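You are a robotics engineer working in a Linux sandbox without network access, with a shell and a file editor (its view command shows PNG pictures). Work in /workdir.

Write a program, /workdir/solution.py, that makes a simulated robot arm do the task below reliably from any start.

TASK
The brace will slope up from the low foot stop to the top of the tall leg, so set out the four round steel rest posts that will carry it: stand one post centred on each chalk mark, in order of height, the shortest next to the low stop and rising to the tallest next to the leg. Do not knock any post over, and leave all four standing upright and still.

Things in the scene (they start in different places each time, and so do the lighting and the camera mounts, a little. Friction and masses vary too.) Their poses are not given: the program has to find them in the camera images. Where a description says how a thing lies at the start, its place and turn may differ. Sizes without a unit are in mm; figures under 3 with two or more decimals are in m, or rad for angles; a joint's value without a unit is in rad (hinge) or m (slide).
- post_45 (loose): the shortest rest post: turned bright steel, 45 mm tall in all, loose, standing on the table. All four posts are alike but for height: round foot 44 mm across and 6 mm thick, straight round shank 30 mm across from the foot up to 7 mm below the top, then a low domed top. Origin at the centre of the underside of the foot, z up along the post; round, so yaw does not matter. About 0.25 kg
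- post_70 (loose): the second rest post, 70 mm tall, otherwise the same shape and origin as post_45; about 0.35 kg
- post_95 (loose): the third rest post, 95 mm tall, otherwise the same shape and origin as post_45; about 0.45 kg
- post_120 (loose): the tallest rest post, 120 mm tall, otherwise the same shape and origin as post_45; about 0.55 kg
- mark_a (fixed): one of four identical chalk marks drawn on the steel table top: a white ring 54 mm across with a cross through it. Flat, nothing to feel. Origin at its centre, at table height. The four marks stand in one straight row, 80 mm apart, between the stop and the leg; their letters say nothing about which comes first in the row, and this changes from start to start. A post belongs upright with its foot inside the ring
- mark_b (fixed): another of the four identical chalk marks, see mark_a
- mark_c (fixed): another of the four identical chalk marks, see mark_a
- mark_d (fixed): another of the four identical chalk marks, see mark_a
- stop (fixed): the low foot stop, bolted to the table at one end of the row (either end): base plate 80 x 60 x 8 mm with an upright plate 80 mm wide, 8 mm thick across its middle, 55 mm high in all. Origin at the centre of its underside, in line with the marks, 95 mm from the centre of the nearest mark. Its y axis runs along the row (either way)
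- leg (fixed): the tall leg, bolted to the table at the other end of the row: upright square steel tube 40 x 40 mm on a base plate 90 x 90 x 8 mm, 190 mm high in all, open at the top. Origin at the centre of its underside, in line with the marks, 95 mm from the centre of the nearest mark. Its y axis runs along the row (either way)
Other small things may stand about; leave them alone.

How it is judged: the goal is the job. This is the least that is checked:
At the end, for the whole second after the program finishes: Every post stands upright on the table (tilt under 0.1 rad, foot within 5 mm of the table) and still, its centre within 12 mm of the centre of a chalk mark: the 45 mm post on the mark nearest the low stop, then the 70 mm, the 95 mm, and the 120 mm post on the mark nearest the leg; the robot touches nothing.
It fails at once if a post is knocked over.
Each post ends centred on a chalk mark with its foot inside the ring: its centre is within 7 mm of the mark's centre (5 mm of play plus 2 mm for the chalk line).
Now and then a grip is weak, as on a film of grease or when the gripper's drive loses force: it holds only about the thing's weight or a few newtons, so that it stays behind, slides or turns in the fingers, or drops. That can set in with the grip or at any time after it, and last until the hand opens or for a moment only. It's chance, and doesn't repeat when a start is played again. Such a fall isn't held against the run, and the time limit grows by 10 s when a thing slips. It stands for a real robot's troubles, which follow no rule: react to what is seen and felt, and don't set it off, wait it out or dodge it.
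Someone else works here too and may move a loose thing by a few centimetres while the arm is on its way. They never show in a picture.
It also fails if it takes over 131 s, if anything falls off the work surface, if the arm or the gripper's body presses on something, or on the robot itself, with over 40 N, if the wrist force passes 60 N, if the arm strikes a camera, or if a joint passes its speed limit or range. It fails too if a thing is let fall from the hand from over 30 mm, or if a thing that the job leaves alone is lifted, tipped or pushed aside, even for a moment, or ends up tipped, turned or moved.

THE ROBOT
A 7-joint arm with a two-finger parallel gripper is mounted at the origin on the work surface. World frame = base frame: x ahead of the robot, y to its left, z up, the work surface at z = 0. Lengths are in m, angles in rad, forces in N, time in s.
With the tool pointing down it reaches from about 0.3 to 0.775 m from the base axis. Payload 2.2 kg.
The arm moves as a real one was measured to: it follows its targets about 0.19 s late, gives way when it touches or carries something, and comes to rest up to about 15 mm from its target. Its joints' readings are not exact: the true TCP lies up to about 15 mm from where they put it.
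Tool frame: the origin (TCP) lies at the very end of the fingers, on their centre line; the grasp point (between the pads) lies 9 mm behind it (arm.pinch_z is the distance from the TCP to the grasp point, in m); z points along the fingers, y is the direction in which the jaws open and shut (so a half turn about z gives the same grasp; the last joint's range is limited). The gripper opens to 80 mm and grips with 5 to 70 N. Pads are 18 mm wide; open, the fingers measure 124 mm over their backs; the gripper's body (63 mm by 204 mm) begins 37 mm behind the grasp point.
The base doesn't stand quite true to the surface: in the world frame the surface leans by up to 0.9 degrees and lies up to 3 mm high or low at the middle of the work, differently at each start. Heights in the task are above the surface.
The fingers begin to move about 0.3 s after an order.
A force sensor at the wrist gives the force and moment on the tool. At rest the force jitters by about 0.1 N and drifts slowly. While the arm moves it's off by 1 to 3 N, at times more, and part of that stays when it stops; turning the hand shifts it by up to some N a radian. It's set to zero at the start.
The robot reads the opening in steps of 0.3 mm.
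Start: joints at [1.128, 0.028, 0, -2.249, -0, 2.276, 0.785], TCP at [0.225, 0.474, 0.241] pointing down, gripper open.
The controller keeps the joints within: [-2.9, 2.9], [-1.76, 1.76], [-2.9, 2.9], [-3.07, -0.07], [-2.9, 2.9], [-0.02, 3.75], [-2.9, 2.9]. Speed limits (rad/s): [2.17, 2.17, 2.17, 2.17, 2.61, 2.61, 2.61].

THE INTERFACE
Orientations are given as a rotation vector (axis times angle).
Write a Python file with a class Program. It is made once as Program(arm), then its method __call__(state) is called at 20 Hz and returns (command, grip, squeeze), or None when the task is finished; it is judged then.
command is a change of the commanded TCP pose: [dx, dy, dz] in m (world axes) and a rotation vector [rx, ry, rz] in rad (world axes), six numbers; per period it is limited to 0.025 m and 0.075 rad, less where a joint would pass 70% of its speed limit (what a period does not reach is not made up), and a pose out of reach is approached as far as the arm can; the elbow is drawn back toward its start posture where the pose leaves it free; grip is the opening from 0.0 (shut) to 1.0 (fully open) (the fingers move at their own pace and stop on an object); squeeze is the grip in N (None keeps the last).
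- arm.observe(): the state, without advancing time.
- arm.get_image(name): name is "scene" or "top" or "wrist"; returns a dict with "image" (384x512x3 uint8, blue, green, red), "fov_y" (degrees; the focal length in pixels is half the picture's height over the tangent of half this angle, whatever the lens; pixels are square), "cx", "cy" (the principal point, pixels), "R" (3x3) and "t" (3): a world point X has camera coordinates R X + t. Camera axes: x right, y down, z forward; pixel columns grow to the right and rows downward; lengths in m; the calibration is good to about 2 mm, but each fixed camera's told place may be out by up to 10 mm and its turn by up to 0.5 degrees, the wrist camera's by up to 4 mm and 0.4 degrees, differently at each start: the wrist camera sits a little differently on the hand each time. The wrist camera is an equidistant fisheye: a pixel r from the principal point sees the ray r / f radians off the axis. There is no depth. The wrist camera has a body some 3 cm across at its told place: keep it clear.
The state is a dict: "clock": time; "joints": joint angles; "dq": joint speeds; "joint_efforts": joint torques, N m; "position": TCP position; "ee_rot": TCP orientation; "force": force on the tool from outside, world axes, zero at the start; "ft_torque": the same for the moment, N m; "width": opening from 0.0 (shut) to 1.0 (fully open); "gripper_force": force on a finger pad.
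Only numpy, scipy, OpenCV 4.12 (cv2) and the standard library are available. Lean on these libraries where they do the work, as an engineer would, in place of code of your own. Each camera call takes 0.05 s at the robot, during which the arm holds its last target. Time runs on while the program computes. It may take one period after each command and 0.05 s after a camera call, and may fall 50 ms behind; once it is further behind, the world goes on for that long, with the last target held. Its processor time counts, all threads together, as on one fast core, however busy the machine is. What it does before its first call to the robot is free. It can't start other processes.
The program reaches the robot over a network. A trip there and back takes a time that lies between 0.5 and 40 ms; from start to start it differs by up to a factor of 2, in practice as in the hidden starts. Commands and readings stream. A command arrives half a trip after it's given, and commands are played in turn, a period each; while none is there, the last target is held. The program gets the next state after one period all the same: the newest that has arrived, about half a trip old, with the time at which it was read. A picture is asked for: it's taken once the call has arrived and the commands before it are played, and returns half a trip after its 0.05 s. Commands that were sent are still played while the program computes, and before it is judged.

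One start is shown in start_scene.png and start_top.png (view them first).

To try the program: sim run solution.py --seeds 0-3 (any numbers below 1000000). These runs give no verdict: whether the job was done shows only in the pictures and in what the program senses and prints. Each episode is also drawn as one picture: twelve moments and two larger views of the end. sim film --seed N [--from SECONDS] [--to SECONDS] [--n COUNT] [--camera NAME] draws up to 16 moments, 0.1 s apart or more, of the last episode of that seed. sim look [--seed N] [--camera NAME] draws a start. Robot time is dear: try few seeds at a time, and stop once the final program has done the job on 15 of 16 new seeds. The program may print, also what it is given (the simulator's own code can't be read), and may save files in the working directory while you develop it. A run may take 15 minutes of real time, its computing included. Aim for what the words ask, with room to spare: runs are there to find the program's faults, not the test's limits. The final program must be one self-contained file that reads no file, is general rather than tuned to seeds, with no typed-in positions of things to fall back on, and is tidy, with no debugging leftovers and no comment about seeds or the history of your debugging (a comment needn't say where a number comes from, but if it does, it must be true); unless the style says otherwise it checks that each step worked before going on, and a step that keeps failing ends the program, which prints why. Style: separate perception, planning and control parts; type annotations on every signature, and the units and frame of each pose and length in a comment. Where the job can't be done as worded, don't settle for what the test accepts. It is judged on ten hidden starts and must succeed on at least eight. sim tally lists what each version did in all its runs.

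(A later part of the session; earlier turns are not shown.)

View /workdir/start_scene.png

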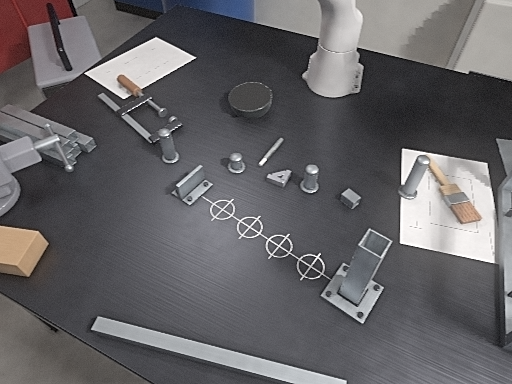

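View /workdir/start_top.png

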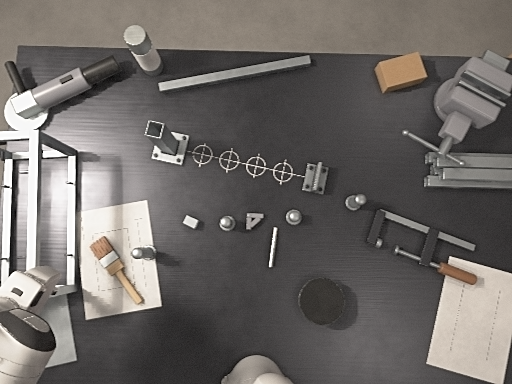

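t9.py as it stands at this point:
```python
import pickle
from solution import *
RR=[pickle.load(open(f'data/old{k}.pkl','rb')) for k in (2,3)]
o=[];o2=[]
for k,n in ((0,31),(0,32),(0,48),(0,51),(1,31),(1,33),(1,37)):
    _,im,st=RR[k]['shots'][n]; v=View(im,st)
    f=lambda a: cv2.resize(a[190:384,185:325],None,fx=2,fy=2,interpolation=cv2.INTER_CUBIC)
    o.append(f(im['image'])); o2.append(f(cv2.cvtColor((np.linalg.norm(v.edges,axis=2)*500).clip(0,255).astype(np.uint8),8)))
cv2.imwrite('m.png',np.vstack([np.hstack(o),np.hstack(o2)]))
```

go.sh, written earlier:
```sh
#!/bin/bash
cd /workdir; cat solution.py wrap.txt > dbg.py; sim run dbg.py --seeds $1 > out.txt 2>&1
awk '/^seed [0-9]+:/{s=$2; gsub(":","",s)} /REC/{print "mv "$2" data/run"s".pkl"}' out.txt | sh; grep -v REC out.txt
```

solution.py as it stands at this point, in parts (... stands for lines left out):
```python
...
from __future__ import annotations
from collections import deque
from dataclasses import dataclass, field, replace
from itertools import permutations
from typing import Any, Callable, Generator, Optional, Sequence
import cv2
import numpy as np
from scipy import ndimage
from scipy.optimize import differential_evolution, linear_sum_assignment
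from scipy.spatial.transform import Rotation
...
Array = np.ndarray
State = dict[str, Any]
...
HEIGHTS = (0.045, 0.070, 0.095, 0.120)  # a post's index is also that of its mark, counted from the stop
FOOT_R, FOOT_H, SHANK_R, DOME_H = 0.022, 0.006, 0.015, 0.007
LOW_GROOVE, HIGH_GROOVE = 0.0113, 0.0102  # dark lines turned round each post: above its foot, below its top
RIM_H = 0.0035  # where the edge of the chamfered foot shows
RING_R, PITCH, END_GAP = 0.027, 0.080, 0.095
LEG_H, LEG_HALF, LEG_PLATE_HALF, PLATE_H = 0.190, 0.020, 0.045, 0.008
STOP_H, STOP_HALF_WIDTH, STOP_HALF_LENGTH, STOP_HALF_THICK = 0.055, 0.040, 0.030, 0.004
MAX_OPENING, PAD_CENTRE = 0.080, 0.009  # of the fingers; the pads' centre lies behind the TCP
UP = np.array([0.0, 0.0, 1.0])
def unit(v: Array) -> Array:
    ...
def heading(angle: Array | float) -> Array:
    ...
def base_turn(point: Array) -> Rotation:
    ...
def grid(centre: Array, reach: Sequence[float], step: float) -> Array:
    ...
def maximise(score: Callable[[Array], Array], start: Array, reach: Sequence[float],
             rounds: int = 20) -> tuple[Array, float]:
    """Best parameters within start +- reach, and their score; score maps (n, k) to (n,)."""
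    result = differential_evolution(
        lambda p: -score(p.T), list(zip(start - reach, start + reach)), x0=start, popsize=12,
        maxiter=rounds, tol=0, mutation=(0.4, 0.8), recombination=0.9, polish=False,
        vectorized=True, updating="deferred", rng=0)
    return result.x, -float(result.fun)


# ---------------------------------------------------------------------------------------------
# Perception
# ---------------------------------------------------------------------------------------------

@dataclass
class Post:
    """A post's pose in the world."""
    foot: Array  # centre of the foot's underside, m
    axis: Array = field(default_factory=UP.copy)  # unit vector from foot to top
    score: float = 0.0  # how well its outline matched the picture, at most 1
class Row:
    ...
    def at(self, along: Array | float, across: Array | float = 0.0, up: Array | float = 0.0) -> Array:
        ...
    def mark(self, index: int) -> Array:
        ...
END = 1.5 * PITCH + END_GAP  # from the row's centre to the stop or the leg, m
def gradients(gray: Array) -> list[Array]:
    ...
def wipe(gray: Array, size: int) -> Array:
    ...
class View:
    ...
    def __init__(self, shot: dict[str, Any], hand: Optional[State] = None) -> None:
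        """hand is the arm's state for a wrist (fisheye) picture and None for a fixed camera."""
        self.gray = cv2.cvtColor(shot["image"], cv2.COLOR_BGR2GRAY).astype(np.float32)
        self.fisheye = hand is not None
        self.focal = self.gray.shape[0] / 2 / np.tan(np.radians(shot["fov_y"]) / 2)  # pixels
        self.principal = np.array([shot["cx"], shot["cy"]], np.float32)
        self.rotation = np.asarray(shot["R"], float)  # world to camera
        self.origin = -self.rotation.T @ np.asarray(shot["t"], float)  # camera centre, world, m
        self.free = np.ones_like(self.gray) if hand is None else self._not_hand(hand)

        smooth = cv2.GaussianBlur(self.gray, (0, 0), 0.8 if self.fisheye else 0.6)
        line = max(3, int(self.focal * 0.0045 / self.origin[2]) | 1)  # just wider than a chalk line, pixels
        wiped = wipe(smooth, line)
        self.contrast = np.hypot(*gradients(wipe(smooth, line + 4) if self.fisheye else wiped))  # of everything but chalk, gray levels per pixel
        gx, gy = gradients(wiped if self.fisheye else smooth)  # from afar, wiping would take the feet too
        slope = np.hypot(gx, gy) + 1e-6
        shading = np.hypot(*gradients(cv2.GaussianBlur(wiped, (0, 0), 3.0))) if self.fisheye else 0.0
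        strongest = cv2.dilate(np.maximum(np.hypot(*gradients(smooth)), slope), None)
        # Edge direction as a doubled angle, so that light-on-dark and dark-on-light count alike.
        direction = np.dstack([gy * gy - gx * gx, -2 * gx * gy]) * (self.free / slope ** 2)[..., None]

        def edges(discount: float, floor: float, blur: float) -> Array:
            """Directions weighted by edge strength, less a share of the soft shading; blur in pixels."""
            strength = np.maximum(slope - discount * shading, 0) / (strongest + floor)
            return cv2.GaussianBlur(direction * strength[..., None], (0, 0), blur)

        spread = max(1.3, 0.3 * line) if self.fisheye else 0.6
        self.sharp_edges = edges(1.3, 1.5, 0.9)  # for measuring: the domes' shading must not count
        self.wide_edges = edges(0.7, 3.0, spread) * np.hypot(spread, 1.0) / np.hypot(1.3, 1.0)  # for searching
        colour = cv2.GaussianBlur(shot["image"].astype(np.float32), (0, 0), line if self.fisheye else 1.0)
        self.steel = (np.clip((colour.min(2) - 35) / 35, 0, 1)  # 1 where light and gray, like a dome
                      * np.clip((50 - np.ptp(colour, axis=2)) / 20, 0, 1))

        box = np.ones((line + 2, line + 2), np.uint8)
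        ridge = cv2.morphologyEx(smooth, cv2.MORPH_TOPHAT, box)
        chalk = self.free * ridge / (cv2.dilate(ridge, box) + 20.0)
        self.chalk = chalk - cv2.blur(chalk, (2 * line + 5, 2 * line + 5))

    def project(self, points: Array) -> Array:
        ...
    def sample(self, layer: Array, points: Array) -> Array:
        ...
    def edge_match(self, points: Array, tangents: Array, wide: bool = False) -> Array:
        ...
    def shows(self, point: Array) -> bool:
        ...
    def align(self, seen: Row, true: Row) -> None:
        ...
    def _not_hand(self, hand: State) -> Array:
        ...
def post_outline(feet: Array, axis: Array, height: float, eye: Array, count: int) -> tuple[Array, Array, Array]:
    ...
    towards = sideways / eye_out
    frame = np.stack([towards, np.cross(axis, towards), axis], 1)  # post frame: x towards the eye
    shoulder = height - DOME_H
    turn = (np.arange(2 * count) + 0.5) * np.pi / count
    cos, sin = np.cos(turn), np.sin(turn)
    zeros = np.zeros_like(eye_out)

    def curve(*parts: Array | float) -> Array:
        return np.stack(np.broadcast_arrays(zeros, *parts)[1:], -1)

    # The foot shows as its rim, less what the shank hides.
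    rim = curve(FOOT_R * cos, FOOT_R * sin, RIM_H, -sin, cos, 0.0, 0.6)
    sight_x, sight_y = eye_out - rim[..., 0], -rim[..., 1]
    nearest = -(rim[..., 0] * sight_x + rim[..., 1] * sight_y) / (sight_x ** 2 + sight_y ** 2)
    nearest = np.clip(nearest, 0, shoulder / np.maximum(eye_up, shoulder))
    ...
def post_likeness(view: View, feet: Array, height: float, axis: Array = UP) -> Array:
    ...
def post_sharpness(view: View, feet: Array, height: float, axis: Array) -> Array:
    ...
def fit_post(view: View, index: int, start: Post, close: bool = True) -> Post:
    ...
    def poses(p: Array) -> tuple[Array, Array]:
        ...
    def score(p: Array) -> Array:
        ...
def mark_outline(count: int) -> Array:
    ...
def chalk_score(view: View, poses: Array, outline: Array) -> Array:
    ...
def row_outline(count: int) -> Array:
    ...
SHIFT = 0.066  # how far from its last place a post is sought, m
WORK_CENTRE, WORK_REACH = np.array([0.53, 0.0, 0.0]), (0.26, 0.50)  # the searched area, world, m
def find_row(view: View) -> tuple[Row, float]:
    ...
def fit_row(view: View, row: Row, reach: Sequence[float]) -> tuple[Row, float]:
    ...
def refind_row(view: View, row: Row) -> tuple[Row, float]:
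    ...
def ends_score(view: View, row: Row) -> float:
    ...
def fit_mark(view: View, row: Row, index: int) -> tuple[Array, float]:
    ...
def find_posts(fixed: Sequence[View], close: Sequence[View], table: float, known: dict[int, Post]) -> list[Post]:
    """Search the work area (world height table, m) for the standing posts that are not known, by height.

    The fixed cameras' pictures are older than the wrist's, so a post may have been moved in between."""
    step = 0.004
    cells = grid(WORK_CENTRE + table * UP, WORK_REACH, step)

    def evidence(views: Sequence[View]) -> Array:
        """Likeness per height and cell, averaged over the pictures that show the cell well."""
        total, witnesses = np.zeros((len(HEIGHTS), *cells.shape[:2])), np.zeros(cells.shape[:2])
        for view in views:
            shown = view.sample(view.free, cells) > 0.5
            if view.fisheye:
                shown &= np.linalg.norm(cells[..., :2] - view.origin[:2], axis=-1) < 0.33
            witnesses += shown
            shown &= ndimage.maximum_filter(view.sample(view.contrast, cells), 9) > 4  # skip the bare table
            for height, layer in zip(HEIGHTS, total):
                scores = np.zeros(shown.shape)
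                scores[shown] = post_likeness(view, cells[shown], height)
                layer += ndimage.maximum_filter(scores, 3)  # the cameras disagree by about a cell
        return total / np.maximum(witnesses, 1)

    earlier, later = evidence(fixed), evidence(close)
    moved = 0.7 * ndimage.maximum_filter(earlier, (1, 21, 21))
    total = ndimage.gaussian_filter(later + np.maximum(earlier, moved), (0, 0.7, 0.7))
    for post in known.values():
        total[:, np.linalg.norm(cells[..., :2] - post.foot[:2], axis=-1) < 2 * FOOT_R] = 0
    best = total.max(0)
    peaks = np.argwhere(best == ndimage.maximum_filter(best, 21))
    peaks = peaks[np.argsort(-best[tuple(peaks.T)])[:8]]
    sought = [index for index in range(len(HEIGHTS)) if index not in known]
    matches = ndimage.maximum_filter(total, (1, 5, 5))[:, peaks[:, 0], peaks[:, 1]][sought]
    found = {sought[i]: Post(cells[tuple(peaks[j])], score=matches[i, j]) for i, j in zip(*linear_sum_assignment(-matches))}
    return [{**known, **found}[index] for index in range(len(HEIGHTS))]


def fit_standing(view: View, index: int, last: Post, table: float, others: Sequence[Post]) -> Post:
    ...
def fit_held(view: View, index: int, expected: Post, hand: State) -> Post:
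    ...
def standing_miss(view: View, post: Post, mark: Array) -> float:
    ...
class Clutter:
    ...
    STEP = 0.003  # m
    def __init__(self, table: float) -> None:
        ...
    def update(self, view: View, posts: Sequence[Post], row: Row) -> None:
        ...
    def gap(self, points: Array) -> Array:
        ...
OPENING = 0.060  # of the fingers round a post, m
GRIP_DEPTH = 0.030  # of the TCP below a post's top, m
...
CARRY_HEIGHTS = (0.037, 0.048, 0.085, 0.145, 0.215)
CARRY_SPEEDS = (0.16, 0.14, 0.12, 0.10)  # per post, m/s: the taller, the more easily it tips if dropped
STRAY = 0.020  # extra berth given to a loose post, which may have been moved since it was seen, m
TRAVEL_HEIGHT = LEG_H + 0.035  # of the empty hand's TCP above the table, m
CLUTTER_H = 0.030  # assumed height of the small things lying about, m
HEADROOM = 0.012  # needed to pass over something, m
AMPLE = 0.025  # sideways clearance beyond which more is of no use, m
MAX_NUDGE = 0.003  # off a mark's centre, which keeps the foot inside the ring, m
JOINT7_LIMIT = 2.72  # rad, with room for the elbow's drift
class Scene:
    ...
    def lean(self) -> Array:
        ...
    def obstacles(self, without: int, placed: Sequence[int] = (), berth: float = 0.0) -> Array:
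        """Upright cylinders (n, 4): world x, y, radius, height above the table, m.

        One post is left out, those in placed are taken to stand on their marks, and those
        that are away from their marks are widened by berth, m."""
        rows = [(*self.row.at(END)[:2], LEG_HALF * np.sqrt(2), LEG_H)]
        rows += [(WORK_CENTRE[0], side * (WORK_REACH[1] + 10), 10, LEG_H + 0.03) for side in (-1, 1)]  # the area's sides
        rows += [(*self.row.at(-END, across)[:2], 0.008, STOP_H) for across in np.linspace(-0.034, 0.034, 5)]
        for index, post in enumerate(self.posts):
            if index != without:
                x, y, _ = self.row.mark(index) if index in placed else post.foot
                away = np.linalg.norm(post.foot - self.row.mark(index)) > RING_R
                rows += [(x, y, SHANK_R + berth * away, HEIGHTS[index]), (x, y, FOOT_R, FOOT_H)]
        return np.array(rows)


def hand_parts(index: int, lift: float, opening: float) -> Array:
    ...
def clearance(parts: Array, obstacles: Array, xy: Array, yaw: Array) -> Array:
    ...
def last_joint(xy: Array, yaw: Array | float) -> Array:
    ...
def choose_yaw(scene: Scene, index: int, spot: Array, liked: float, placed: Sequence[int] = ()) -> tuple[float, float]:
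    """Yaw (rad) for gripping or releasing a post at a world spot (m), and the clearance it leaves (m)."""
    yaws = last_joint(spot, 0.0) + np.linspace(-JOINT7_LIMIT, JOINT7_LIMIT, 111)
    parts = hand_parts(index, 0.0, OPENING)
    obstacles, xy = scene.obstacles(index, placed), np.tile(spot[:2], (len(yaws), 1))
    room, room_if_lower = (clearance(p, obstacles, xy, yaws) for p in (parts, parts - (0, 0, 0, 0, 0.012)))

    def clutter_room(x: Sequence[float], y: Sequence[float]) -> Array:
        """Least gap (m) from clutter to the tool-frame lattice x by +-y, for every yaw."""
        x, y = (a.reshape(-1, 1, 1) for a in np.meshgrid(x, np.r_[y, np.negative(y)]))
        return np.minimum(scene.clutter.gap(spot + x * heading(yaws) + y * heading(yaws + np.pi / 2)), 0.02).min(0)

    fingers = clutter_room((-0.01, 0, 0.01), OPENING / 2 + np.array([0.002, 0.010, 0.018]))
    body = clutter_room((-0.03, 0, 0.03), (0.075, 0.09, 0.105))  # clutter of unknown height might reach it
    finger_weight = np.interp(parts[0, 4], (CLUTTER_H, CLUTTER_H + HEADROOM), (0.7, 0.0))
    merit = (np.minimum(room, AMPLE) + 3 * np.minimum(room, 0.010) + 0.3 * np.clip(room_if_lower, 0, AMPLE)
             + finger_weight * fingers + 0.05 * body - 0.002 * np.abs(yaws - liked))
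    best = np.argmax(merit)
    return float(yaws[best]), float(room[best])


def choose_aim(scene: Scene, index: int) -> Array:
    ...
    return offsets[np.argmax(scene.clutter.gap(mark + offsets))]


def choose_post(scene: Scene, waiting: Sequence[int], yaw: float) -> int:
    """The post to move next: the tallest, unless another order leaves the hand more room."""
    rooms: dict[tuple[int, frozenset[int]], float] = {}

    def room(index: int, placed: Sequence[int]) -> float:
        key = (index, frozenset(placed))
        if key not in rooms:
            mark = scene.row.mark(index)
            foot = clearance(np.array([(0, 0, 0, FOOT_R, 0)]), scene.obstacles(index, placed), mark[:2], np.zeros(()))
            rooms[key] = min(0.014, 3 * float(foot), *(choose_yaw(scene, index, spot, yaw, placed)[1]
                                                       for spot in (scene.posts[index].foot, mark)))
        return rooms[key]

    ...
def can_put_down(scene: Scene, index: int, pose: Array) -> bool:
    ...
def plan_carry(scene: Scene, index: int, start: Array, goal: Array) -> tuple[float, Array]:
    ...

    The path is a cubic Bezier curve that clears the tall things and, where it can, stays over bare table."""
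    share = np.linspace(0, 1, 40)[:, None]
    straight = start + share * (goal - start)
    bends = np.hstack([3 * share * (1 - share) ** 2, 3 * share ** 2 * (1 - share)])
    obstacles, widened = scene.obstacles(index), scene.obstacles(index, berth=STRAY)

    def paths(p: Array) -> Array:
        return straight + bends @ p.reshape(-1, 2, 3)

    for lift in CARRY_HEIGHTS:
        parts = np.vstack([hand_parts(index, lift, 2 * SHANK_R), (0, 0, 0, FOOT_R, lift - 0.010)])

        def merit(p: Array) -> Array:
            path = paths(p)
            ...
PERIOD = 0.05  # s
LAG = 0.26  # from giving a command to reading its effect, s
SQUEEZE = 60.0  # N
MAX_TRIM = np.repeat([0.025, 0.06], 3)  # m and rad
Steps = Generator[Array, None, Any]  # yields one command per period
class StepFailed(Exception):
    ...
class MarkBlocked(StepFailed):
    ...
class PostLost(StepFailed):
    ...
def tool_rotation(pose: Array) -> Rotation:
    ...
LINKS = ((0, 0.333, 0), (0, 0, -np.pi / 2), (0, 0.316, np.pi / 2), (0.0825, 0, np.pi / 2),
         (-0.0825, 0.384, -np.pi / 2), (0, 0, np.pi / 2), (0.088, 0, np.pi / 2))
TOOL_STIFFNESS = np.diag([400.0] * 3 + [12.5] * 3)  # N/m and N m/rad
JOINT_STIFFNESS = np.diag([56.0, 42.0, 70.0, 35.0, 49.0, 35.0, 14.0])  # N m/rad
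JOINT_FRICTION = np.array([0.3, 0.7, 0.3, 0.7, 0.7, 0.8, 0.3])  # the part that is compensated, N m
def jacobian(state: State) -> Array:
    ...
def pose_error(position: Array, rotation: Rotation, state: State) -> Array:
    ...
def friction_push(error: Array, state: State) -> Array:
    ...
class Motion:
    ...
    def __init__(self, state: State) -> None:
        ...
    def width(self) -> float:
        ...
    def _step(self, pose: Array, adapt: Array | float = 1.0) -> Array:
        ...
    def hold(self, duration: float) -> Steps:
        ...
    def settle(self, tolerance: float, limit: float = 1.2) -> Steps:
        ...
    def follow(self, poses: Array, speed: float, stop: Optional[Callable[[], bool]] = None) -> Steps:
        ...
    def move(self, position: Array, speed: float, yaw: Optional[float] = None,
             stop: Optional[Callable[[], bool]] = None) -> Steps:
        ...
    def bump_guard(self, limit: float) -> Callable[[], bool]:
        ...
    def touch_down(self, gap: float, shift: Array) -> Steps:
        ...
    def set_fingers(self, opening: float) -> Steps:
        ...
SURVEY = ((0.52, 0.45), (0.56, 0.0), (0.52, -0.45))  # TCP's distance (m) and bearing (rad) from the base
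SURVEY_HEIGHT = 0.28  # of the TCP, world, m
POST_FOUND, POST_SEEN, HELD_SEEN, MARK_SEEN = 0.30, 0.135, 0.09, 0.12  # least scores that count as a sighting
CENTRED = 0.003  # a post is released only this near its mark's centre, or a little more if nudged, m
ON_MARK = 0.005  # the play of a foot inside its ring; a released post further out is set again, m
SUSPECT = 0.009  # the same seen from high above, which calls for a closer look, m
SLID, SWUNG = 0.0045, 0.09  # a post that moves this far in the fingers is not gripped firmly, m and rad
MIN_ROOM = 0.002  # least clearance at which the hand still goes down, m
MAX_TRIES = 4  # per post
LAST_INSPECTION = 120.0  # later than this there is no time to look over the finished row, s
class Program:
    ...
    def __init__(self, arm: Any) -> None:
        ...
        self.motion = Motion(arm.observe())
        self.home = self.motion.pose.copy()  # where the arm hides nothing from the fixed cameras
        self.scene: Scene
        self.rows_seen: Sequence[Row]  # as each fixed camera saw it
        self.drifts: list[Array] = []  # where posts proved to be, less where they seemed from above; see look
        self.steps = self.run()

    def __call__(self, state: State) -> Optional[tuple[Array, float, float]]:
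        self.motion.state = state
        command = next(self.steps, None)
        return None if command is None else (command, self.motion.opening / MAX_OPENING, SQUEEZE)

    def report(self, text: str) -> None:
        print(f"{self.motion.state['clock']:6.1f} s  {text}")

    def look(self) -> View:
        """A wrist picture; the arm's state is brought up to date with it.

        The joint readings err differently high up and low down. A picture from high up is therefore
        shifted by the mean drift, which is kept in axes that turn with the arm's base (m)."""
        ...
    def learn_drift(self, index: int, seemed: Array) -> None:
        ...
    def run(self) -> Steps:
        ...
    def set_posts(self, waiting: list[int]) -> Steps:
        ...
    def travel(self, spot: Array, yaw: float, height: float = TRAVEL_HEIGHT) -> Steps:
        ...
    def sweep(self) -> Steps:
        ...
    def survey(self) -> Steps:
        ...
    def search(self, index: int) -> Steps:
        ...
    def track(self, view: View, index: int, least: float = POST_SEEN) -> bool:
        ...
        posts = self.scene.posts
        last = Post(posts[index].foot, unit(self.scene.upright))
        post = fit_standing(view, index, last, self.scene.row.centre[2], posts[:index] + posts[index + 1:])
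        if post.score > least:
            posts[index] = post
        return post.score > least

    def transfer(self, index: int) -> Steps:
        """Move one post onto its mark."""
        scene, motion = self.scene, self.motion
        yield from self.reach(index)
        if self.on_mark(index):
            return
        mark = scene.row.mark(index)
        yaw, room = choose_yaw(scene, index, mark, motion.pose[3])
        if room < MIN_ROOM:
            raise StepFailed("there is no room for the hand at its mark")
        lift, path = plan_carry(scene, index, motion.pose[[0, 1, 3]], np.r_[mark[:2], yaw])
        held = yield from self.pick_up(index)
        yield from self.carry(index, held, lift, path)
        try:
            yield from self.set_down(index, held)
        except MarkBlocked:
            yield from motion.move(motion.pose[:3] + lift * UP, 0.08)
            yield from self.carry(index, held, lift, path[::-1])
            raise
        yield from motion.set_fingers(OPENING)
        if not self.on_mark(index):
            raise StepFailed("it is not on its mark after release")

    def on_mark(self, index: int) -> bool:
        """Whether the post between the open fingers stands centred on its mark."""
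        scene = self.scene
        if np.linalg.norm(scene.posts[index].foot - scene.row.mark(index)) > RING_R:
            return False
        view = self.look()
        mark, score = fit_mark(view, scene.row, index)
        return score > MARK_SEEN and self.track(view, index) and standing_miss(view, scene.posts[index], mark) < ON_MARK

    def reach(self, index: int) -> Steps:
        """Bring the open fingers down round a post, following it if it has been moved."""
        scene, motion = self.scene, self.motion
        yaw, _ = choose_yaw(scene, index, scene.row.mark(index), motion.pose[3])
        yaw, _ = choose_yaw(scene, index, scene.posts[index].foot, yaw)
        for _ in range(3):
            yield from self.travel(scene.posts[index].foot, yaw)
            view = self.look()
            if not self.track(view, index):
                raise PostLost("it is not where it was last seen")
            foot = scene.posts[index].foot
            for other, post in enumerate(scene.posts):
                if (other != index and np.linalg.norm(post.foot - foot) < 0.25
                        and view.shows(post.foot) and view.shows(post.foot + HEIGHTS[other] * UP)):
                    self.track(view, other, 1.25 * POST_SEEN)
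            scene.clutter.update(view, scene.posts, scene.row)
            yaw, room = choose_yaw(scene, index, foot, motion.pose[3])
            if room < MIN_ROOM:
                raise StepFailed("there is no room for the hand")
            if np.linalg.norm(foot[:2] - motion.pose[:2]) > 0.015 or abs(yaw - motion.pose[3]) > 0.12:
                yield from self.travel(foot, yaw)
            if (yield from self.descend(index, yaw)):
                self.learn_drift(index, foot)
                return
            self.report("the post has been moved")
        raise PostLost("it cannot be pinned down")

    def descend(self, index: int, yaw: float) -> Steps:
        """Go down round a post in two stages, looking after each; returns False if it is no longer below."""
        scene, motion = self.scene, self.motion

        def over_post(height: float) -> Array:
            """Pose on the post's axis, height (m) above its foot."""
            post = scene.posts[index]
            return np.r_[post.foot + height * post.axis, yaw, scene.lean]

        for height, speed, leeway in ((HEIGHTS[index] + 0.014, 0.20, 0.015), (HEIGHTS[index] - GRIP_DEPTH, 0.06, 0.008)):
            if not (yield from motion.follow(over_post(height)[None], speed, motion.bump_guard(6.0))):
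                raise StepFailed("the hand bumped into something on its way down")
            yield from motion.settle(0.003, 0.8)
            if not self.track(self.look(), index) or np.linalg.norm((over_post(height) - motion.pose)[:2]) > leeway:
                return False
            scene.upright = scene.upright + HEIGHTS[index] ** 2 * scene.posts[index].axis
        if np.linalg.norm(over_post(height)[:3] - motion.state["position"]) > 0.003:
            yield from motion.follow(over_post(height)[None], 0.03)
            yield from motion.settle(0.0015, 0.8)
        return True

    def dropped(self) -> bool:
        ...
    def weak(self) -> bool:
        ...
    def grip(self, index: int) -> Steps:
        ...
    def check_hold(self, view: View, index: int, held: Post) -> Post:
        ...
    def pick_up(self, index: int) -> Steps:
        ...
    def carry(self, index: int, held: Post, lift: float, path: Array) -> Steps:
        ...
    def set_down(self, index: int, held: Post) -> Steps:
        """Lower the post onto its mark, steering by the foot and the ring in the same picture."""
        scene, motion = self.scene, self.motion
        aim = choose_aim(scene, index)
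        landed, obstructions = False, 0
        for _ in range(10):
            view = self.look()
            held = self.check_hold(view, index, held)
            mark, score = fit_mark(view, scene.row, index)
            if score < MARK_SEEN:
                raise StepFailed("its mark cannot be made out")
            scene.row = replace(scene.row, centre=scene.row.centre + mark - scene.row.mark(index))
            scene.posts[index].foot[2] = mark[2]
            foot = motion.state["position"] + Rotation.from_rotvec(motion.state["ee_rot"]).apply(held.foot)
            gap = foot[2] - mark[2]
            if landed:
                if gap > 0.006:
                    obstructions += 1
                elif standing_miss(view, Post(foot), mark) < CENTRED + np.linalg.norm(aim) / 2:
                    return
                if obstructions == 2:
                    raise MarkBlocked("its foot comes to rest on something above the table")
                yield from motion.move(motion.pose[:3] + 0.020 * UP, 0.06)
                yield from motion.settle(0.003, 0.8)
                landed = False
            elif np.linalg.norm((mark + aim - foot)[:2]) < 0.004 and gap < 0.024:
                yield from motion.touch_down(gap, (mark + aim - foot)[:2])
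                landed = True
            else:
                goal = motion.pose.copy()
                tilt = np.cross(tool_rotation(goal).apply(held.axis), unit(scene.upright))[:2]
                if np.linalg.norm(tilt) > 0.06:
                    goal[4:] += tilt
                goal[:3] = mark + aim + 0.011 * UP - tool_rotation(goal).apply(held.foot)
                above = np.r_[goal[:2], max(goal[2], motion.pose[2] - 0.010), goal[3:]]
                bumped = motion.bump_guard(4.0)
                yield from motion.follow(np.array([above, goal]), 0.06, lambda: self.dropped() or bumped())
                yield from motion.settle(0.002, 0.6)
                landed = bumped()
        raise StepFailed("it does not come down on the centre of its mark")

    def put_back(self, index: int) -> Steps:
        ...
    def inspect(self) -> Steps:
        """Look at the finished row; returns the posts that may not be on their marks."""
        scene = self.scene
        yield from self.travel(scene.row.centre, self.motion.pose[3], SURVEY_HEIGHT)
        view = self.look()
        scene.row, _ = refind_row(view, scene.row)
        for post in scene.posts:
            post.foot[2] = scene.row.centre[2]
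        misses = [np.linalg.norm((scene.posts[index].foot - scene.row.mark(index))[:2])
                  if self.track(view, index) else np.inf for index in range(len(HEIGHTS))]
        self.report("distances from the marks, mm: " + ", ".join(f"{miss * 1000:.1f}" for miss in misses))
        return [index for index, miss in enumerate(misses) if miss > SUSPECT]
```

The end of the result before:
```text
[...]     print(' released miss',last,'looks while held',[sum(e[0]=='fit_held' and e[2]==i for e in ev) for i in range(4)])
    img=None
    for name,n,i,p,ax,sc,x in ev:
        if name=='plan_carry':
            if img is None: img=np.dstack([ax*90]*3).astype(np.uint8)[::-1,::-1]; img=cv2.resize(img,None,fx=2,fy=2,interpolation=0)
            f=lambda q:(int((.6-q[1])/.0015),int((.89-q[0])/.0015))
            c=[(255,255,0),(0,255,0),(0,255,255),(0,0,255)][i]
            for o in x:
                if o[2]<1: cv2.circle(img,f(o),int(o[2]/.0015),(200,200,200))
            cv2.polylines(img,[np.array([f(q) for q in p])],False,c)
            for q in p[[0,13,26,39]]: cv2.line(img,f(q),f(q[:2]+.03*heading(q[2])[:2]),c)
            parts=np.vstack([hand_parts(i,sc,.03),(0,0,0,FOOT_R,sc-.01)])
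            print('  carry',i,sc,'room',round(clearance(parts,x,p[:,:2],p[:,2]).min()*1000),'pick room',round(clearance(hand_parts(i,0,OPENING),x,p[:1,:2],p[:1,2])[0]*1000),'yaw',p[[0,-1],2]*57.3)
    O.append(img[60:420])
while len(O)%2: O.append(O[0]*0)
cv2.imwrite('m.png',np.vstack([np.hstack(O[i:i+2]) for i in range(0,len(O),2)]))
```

```bash
cd /workdir && cat > e9.py <<'EOF'
exec(open('ed.py').read())
rep('''        view = self.look()
        mark, score = fit_mark(view, scene.row, index)
        return score > MARK_SEEN and self.track(view, index) and standing_miss(view, scene.posts[index], mark) < ON_MARK
''','''        view = self.look()
        return (self.track_mark(view, index) and self.track(view, index)
                and standing_miss(view, scene.posts[index], scene.row.mark(index)) < ON_MARK)
''')
rep('''            mark, score = fit_mark(view, scene.row, index)
            if score < MARK_SEEN:
                raise StepFailed("its mark cannot be made out")
            scene.row = replace(scene.row, centre=scene.row.centre + mark - scene.row.mark(index))
''','''            if not self.track_mark(view, index):
                raise StepFailed("its mark cannot be made out")
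            mark = scene.row.mark(index)
''')
rep('''    def transfer(self, index: int) -> Steps:
''','''    def track_mark(self, view: View, index: int) -> bool:
        """Update the row from a close-up of one mark; returns whether the mark was seen.

        A faint ring, half hidden or in glare, counts only if it lies where it was expected."""
        row = self.scene.row
        mark, score = fit_mark(view, row, index)
        shift = mark - row.mark(index)
        seen = score > (MARK_SEEN / 2 if np.linalg.norm(shift[:2]) < CENTRED else MARK_SEEN)
        if seen:
            self.scene.row = replace(row, centre=row.centre + shift)
        return seen

    def transfer(self, index: int) -> Steps:
''')
rep('''        self.contrast = np.hypot(*gradients(wipe(smooth, line + 4) if self.fisheye else wiped))  # of everything but chalk, gray levels per pixel
''','''        chalkless = wipe(smooth, line + 4) if self.fisheye else wiped
        self.contrast = np.hypot(*gradients(chalkless))  # gray levels per pixel
''')
rep('''    found = {sought[i]: Post(cells[tuple(peaks[j])], score=matches[i, j]) for i, j in zip(*linear_sum_assignment(-matches))}
''','''    found = {sought[i]: Post(cells[tuple(peaks[j])], score=matches[i, j])
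             for i, j in zip(*linear_sum_assignment(-matches))}
''')
rep('''        rows += [(WORK_CENTRE[0], side * (WORK_REACH[1] + 10), 10, LEG_H + 0.03) for side in (-1, 1)]  # the area's sides
''','''        wall = 10.0  # radius of the two cylinders that fence in the work area to the left and right, m
        rows += [(WORK_CENTRE[0], side * (WORK_REACH[1] + wall), wall, LEG_H + 0.03) for side in (-1, 1)]
''')
rep('''        for height, speed, leeway in ((HEIGHTS[index] + 0.014, 0.20, 0.015), (HEIGHTS[index] - GRIP_DEPTH, 0.06, 0.008)):
''','''        stages = ((HEIGHTS[index] + 0.014, 0.20, 0.015), (HEIGHTS[index] - GRIP_DEPTH, 0.06, 0.008))
        for height, speed, leeway in stages:  # m above the foot, m/s, and m by which the post may prove to be off
''')
rep("    score: float = 0.0  # how well its outline matched the picture, at most 1","    score: float = 0.0  # how well its outline matched the pictures; higher is better")
rep('''        def curve(''','''        def curve(''') if False else None
rep('''    def curve(*parts: Array | float) -> Array:
''','''    def curve(*parts: Array | float) -> Array:
        """Samples (n, m, 7) of a curve: point (3, post frame, m), tangent (3) and weight."""
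''')
rep('''    def room(index: int, placed: Sequence[int]) -> float:
''','''    def room(index: int, placed: Sequence[int]) -> float:
        """Least clearance (m) in moving one post once those in placed are on their marks."""
''')
rep('''    def paths(p: Array) -> Array:
''','''    def paths(p: Array) -> Array:
        """Paths (k, n, 3) from offsets (k, 6) of the two inner control points: world x, y (m) and yaw (rad)."""
''')
rep('''    def report(self, text: str) -> None:
''','''    def report(self, text: str) -> None:
        """Print a line of progress with the robot's time."""
''')
rep('''    def __call__(self, state: State) -> Optional[tuple[Array, float, float]]:
''','''    def __call__(self, state: State) -> Optional[tuple[Array, float, float]]:
        """The next change of pose (world, m and rad), opening (0 to 1) and squeeze (N); None at the end."""
''')
rep("the posts that may not be on their marks.","the indices of posts that may be off their marks.")
save()
EOF
python3 e9.py && awk 'length>120{print FILENAME":"FNR": "length}' solution.py; python3 -m pyflakes solution.py; python3 - <<'EOF'
import ast
t=ast.parse(open('/workdir/solution.py').read())
for n in ast.walk(t):
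    if isinstance(n,ast.FunctionDef):
        a=n.args.args+([n.args.vararg] if n.args.vararg else [])
        if n.returns is None or any(x.annotation is None and x.arg!='self' for x in a): print('unannotated',n.name)
EOF
./go.sh 12-12
```

```text
seed 12: ran (89.6 s, 10.47 s of it while the program computed)
  peaks (forces smoothed over 0.04 s; joint_speed as a share of its limit): {'wrist_N': 6.58, 'joint_speed': 0.57}
  printed:
      25.9 s  the 120 mm post is set
      43.9 s  the 95 mm post is set
      58.4 s  the 70 mm post is set
      83.0 s  the 45 mm post: its foot comes to rest on something above the table
      86.8 s  giving up: something lies on the mark for the 45 mm post
seed 12 drawn, picture: /workdir/pics/film_41_12.png
1 run
```

View /workdir/pics/film_41_12.png

```bash
cd /workdir && python3 sm.py 12; python3 - <<'EOF'
import pickle,cv2,numpy as np
R=pickle.load(open('/workdir/data/run12.pkl','rb'))
S=[(s[2]['clock'],s[1]['image']) for s in R['shots'] if s[2]['clock']>60]
print([round(t,1) for t,_ in S])
ims=[cv2.putText(i.copy(),f'{t:.1f}',(5,20),0,.7,(0,255,255),2) for t,i in S][-9:]
while len(ims)%3: ims.append(ims[0]*0)
cv2.imwrite('/workdir/m2.png',np.vstack([np.hstack(ims[i:i+3]) for i in range(0,len(ims),3)]))
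EOF
```

View /workdir/m2.png

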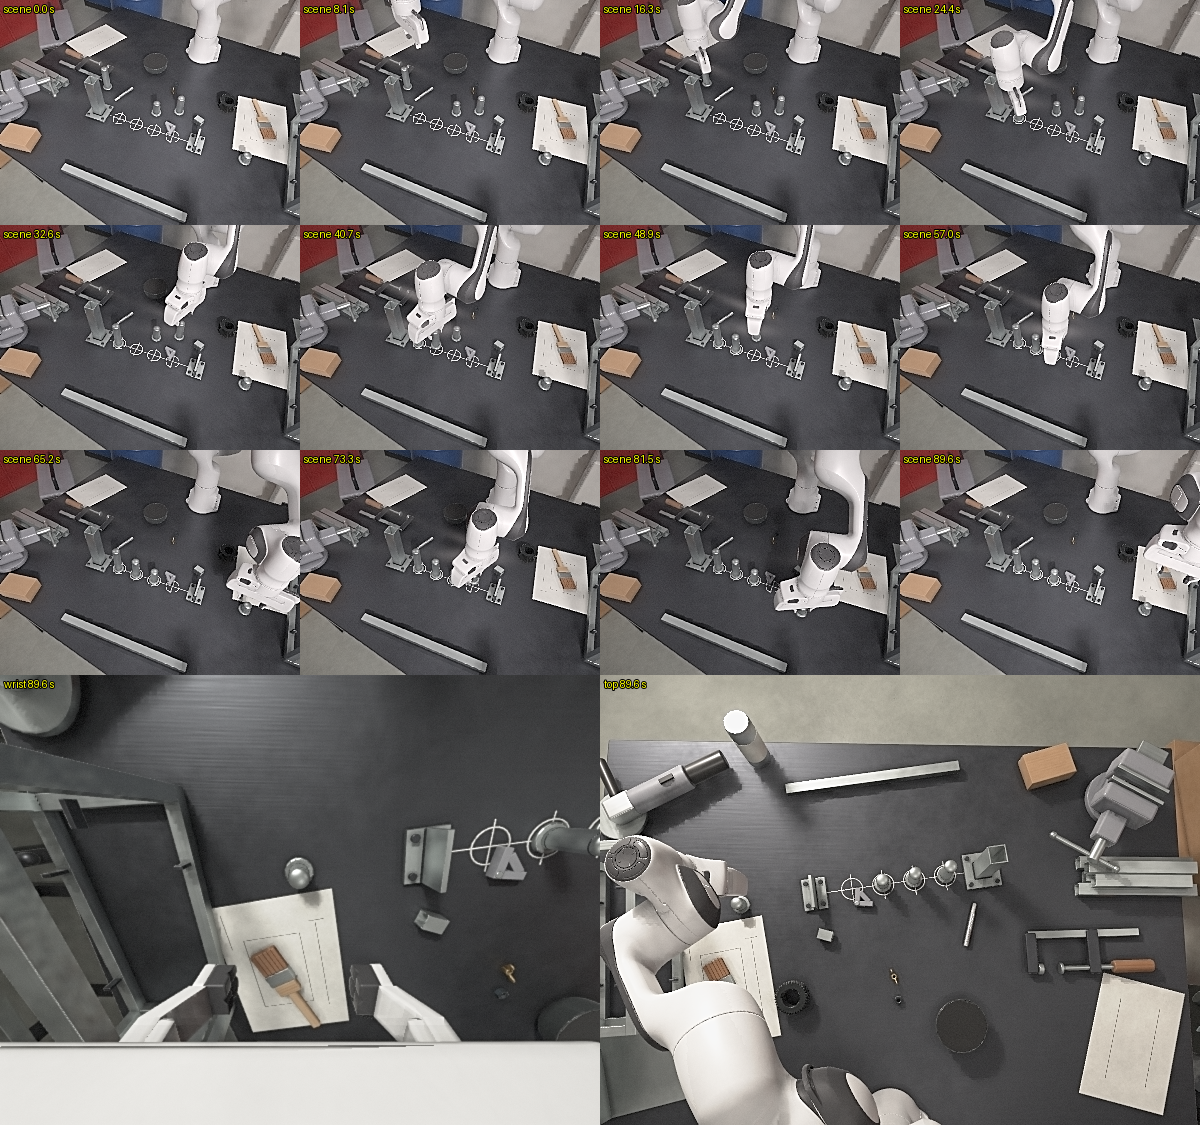

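```text
seed 12
{'refind_row': [45], 'find_posts': [50, 51, 54], 'fit_standing': [19, 20, 21], 'fit_held': [18, 19, 20], 'fit_mark': [25, 26, 27]}
 released miss {3: 1.6, 2: 2.0, 1: 1.9} looks while held [5, 4, 4, 4]
  carry 3 0.037 room 7 pick room 31 yaw [-36.7 -36.6]
  carry 2 0.037 room 29 pick room 50 yaw [76.2 75.3]
  carry 1 0.037 room 40 pick room 29 yaw [110.5 111.6]
  carry 0 0.048 room 22 pick room 22 yaw [ 1.2 71.6]
[62.5, 65.5, 67.3, 69.9, 73.7, 75.5, 77.0, 78.5]
```

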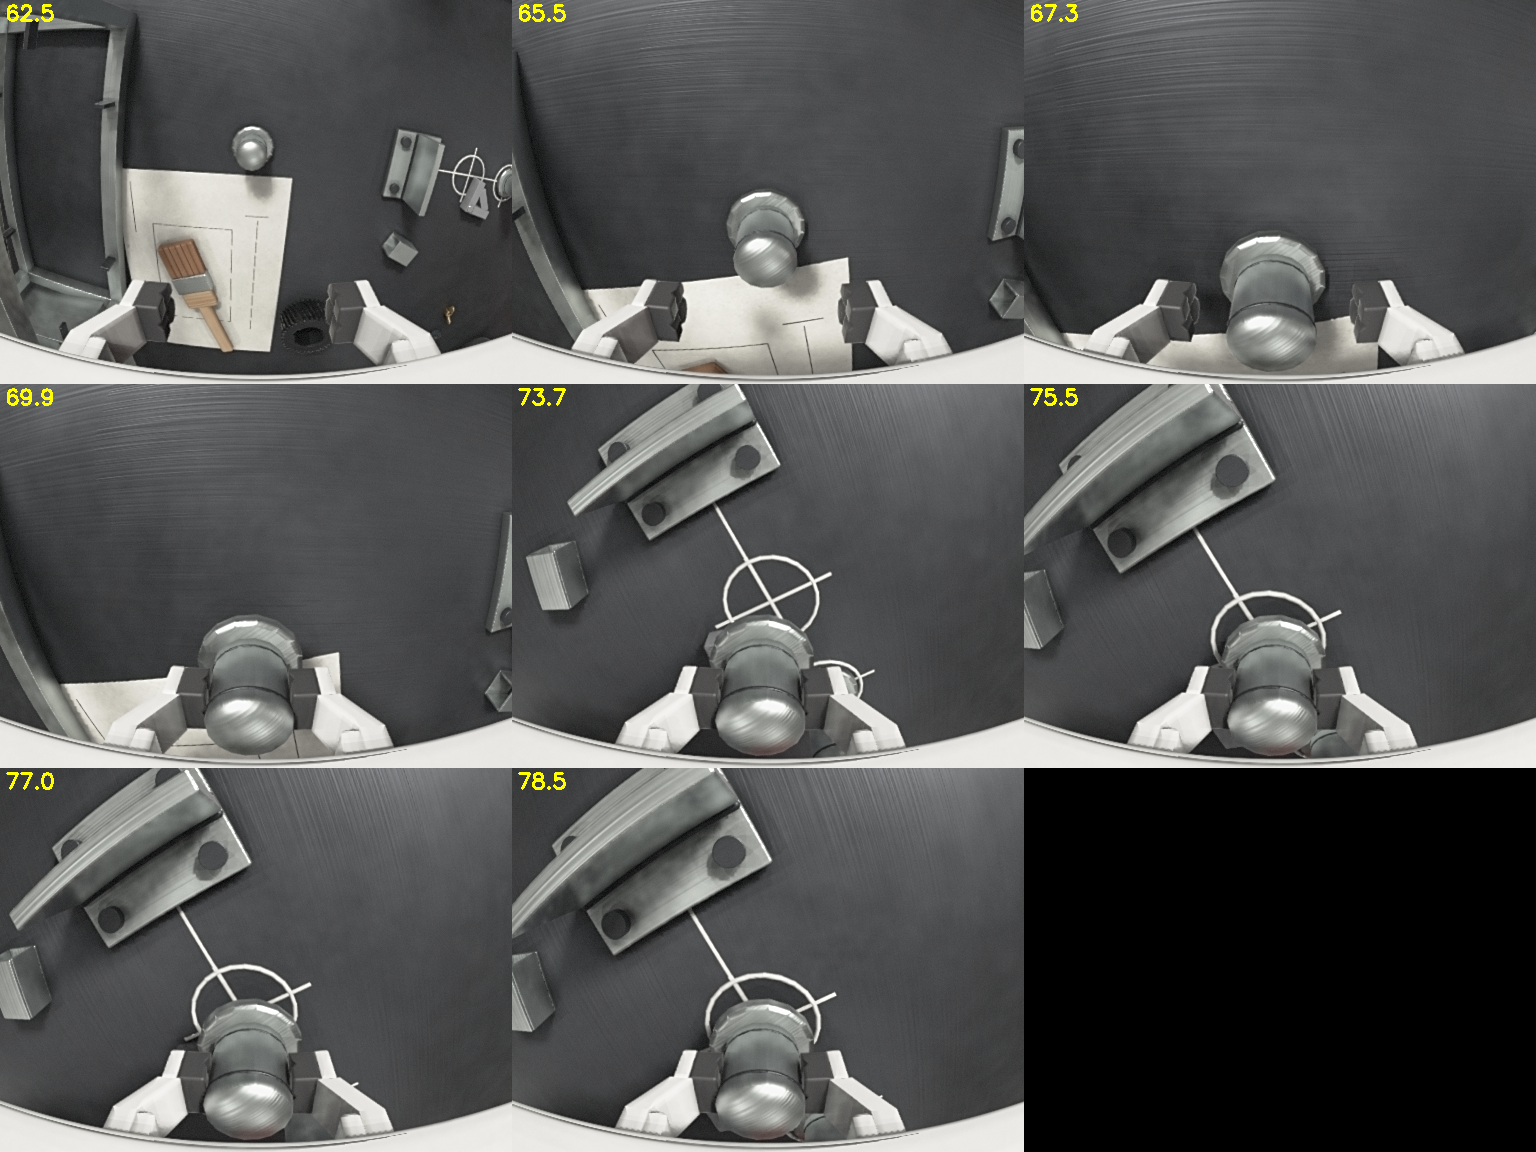

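```bash
cd /workdir && cat > t9.py <<'EOF'
import sys,pickle
from solution import *
np.set_printoptions(precision=0,suppress=True,linewidth=170)
for k in sys.argv[1:]:
    R=pickle.load(open(f'data/run{k}.pkl','rb'))
    for name,n,i,p,ax,sc,x in R['ev']:
        if name=='plan_carry' and i>=2:
            P=hand_parts(i,0,OPENING)
            print(k,i,'goal',np.array([clearance(q[None],x,p[-1:,:2],p[-1:,2])[0] for q in P])*1000,'carry',np.array([clearance(q[None],x,p[:,:2],p[:,2]).min() for q in hand_parts(i,sc,.03)])*1000)
EOF
python3 t9.py 12 13 14 15 16
```

```text
12 3 goal [34. 29.  7. 19.  7.] carry [ 41.  35.   7.  19. 136.]
12 2 goal [ 48.  46.  26. 166.  87.] carry [ 34.  29.  71. 152. 336.]
13 3 goal [55. 53. 33. 88.  7.] carry [  55.   53.   29.  335. 1000.]
13 2 goal [ 54.  52.  32. 169.  87.] carry [ 54.  52. 115. 169. 330.]
14 3 goal [52. 50. 30. 87.  7.] carry [  52.   50.   30.  288. 1000.]
14 2 goal [ 50.  48.  28. 167.  87.] carry [ 50.  48. 107. 146. 178.]
15 3 goal [53. 51. 31. 88.  7.] carry [  53.   51.   31.   94. 1000.]
16 3 goal [54. 52. 32. 88.  7.] carry [  54.   52.   22.  128. 1000.]
16 2 goal [ 53.  51.  31. 168.  87.] carry [ 53.  51. 110. 168. 270.]
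```

```bash
cd /workdir && cat > e10.py <<'EOF'
exec(open('ed.py').read())
rep('''    room, room_if_lower = (clearance(p, obstacles, xy, yaws) for p in (parts, parts - (0, 0, 0, 0, 0.012)))
''','''    turning = parts[:-1]  # the round wrist has the same room at every yaw
    room, room_if_lower = (clearance(p, obstacles, xy, yaws) for p in (turning, turning - (0, 0, 0, 0, 0.012)))
''')
rep('''    best = np.argmax(merit)
    return float(yaws[best]), float(room[best])
''','''    best = yaws[np.argmax(merit)]
    return float(best), float(clearance(parts, obstacles, spot[:2], best))
''')
save()
EOF
python3 e10.py && md5sum solution.py && ./go.sh 100-103 && python3 sm.py 100 101 102 103 && python3 t9.py 100 101 102 103
```

```text
5a05c51b76c3571d6c8dce662b1df1da  solution.py
seed 100: ran (86.73 s, 11.27 s of it while the program computed)
  peaks (forces smoothed over 0.04 s; joint_speed as a share of its limit): {'wrist_N': 5.14, 'joint_speed': 0.62}
  printed:
      28.4 s  the 120 mm post is set
      45.7 s  the 95 mm post is set
      61.4 s  the 70 mm post is set
      81.2 s  the 45 mm post is set
      84.4 s  distances from the marks, mm: 2.2, 0.4, 1.9, 2.0
      84.4 s  all four posts stand on their marks
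seed 101: ran (81.72 s, 11.05 s of it while the program computed)
  peaks (forces smoothed over 0.04 s; joint_speed as a share of its limit): {'wrist_N': 7.68, 'joint_speed': 0.41}
  printed:
      23.1 s  the 95 mm post is set
      40.7 s  the 120 mm post is set
      57.5 s  the 70 mm post is set
      76.1 s  the 45 mm post is set
      79.3 s  distances from the marks, mm: 4.6, 0.9, 1.7, 4.0
      79.3 s  all four posts stand on their marks
seed 102: ran (126.93 s, 16.02 s of it while the program computed)
  peaks (forces smoothed over 0.04 s; joint_speed as a share of its limit): {'wrist_N': 6.45, 'joint_speed': 0.56}; upsets: ['post_45 was moved 26 mm at 27.8 s']
  printed:
      18.4 s  the grip is weak; taking a new one
      33.2 s  the 120 mm post is set
      62.0 s  the 95 mm post: it does not come down on the centre of its mark
      69.5 s  the 95 mm post is set
      79.5 s  the grip is weak; taking a new one
      97.9 s  the 70 mm post is set
     107.5 s  the grip is weak; taking a new one
     123.7 s  the 45 mm post is set
     123.7 s  all four posts stand on their marks
seed 103: ran (85.83 s, 11.14 s of it while the program computed)
  peaks (forces smoothed over 0.04 s; joint_speed as a share of its limit): {'wrist_N': 6.57, 'joint_speed': 0.53}; upsets: ['post_45 was moved 18 mm at 22.5 s']
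  printed:
      28.3 s  the 120 mm post is set
      44.9 s  the 95 mm post is set
      63.1 s  the 70 mm post is set
      80.4 s  the 45 mm post is set
      83.5 s  distances from the marks, mm: 1.0, 3.2, 4.1, 2.5
      83.5 s  all four posts stand on their marks
seed 100 drawn, picture: /workdir/pics/film_45_100.png
seed 101 drawn, picture: /workdir/pics/film_45_101.png
seed 102 drawn, picture: /workdir/pics/film_45_102.png
seed 103 drawn, picture: /workdir/pics/film_45_103.png
4 run
seed 100
{'refind_row': [26, 47], 'find_posts': [45, 48, 50], 'fit_standing': [18, 20, 21], 'fit_held': [20, 20, 20], 'fit_mark': [17, 18, 21]}
 released miss {3: 1.2, 2: 1.7, 1: 0.9, 0: 1.6} looks while held [6, 4, 4, 4]
  carry 3 0.048 room 26 pick room 109 yaw [-54.4 -64.7]
  carry 2 0.037 room 43 pick room 116 yaw [-87.  -85.2]
  carry 1 0.037 room 26 pick room 26 yaw [-42.9 -57.8]
  carry 0 0.037 room 36 pick room 83 yaw [-64.  -67.2]
seed 101
{'refind_row': [25, 47], 'find_posts': [37, 42, 45], 'fit_standing': [16, 21, 22], 'fit_held': [21, 21, 21], 'fit_mark': [18, 21, 26]}
 released miss {2: 1.5, 3: 1.6, 1: 1.2, 0: 2.5} looks while held [4, 4, 4, 4]
  carry 2 0.037 room 29 pick room 29 yaw [29.2 44.2]
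  carry 3 0.037 room 29 pick room 77 yaw [-100.2 -104.4]
  carry 1 0.037 room 45 pick room 46 yaw [-103.9 -104.3]
  carry 0 0.037 room 24 pick room 127 yaw [-71.9 -71.4]
seed 102
{'refind_row': [42], 'find_posts': [37, 48, 49], 'fit_standing': [17, 17, 17], 'fit_held': [17, 17, 18], 'fit_mark': [27, 29, 29]}
 released miss {3: 1.9, 2: 2.7, 1: 2.1, 0: 1.7} looks while held [5, 7, 11, 4]
  carry 3 0.037 room 30 pick room 72 yaw [85.6 86.6]
  carry 2 0.037 room 28 pick room 25 yaw [121.8 116.5]
  carry 1 0.037 room 35 pick room 77 yaw [105.6 106.9]
  carry 0 0.037 room 29 pick room 31 yaw [140.3 114.1]
seed 103
{'refind_row': [26, 47], 'find_posts': [43, 45, 48], 'fit_standing': [15, 15, 17], 'fit_held': [10, 12, 16], 'fit_mark': [22, 25, 28]}
 released miss {3: 0.9, 2: 0.7, 1: 1.6, 0: 1.9} looks while held [4, 4, 4, 4]
  carry 3 0.037 room 24 pick room 124 yaw [81.3 82.5]
  carry 2 0.037 room 44 pick room 133 yaw [82.9 83.7]
  carry 1 0.048 room 29 pick room 52 yaw [77.6 76.9]
  carry 0 0.037 room 30 pick room 114 yaw [117.5 112.8]
100 3 goal [48. 46. 26. 86.  7.] carry [  49.   46.   26.  298. 1000.]
100 2 goal [ 55.  53.  33. 169.  87.] carry [ 55.  53. 114. 169. 371.]
101 2 goal [101.  99.  64.  85.  87.] carry [ 79.  75.  48.  29. 371.]
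101 3 goal [46. 51. 31. 88.  7.] carry [ 53.  51.  31.  88. 306.]
102 3 goal [54. 52. 32. 88.  7.] carry [ 54.  52.  32.  72. 110.]
102 2 goal [ 47.  45.  25. 167.  87.] carry [ 34.  29.  37. 124. 365.]
103 3 goal [54. 52. 32. 88.  7.] carry [ 54.  52.  32.  88. 220.]
103 2 goal [ 55.  53.  33. 168.  87.] carry [ 55.  53. 111. 168. 367.]
```

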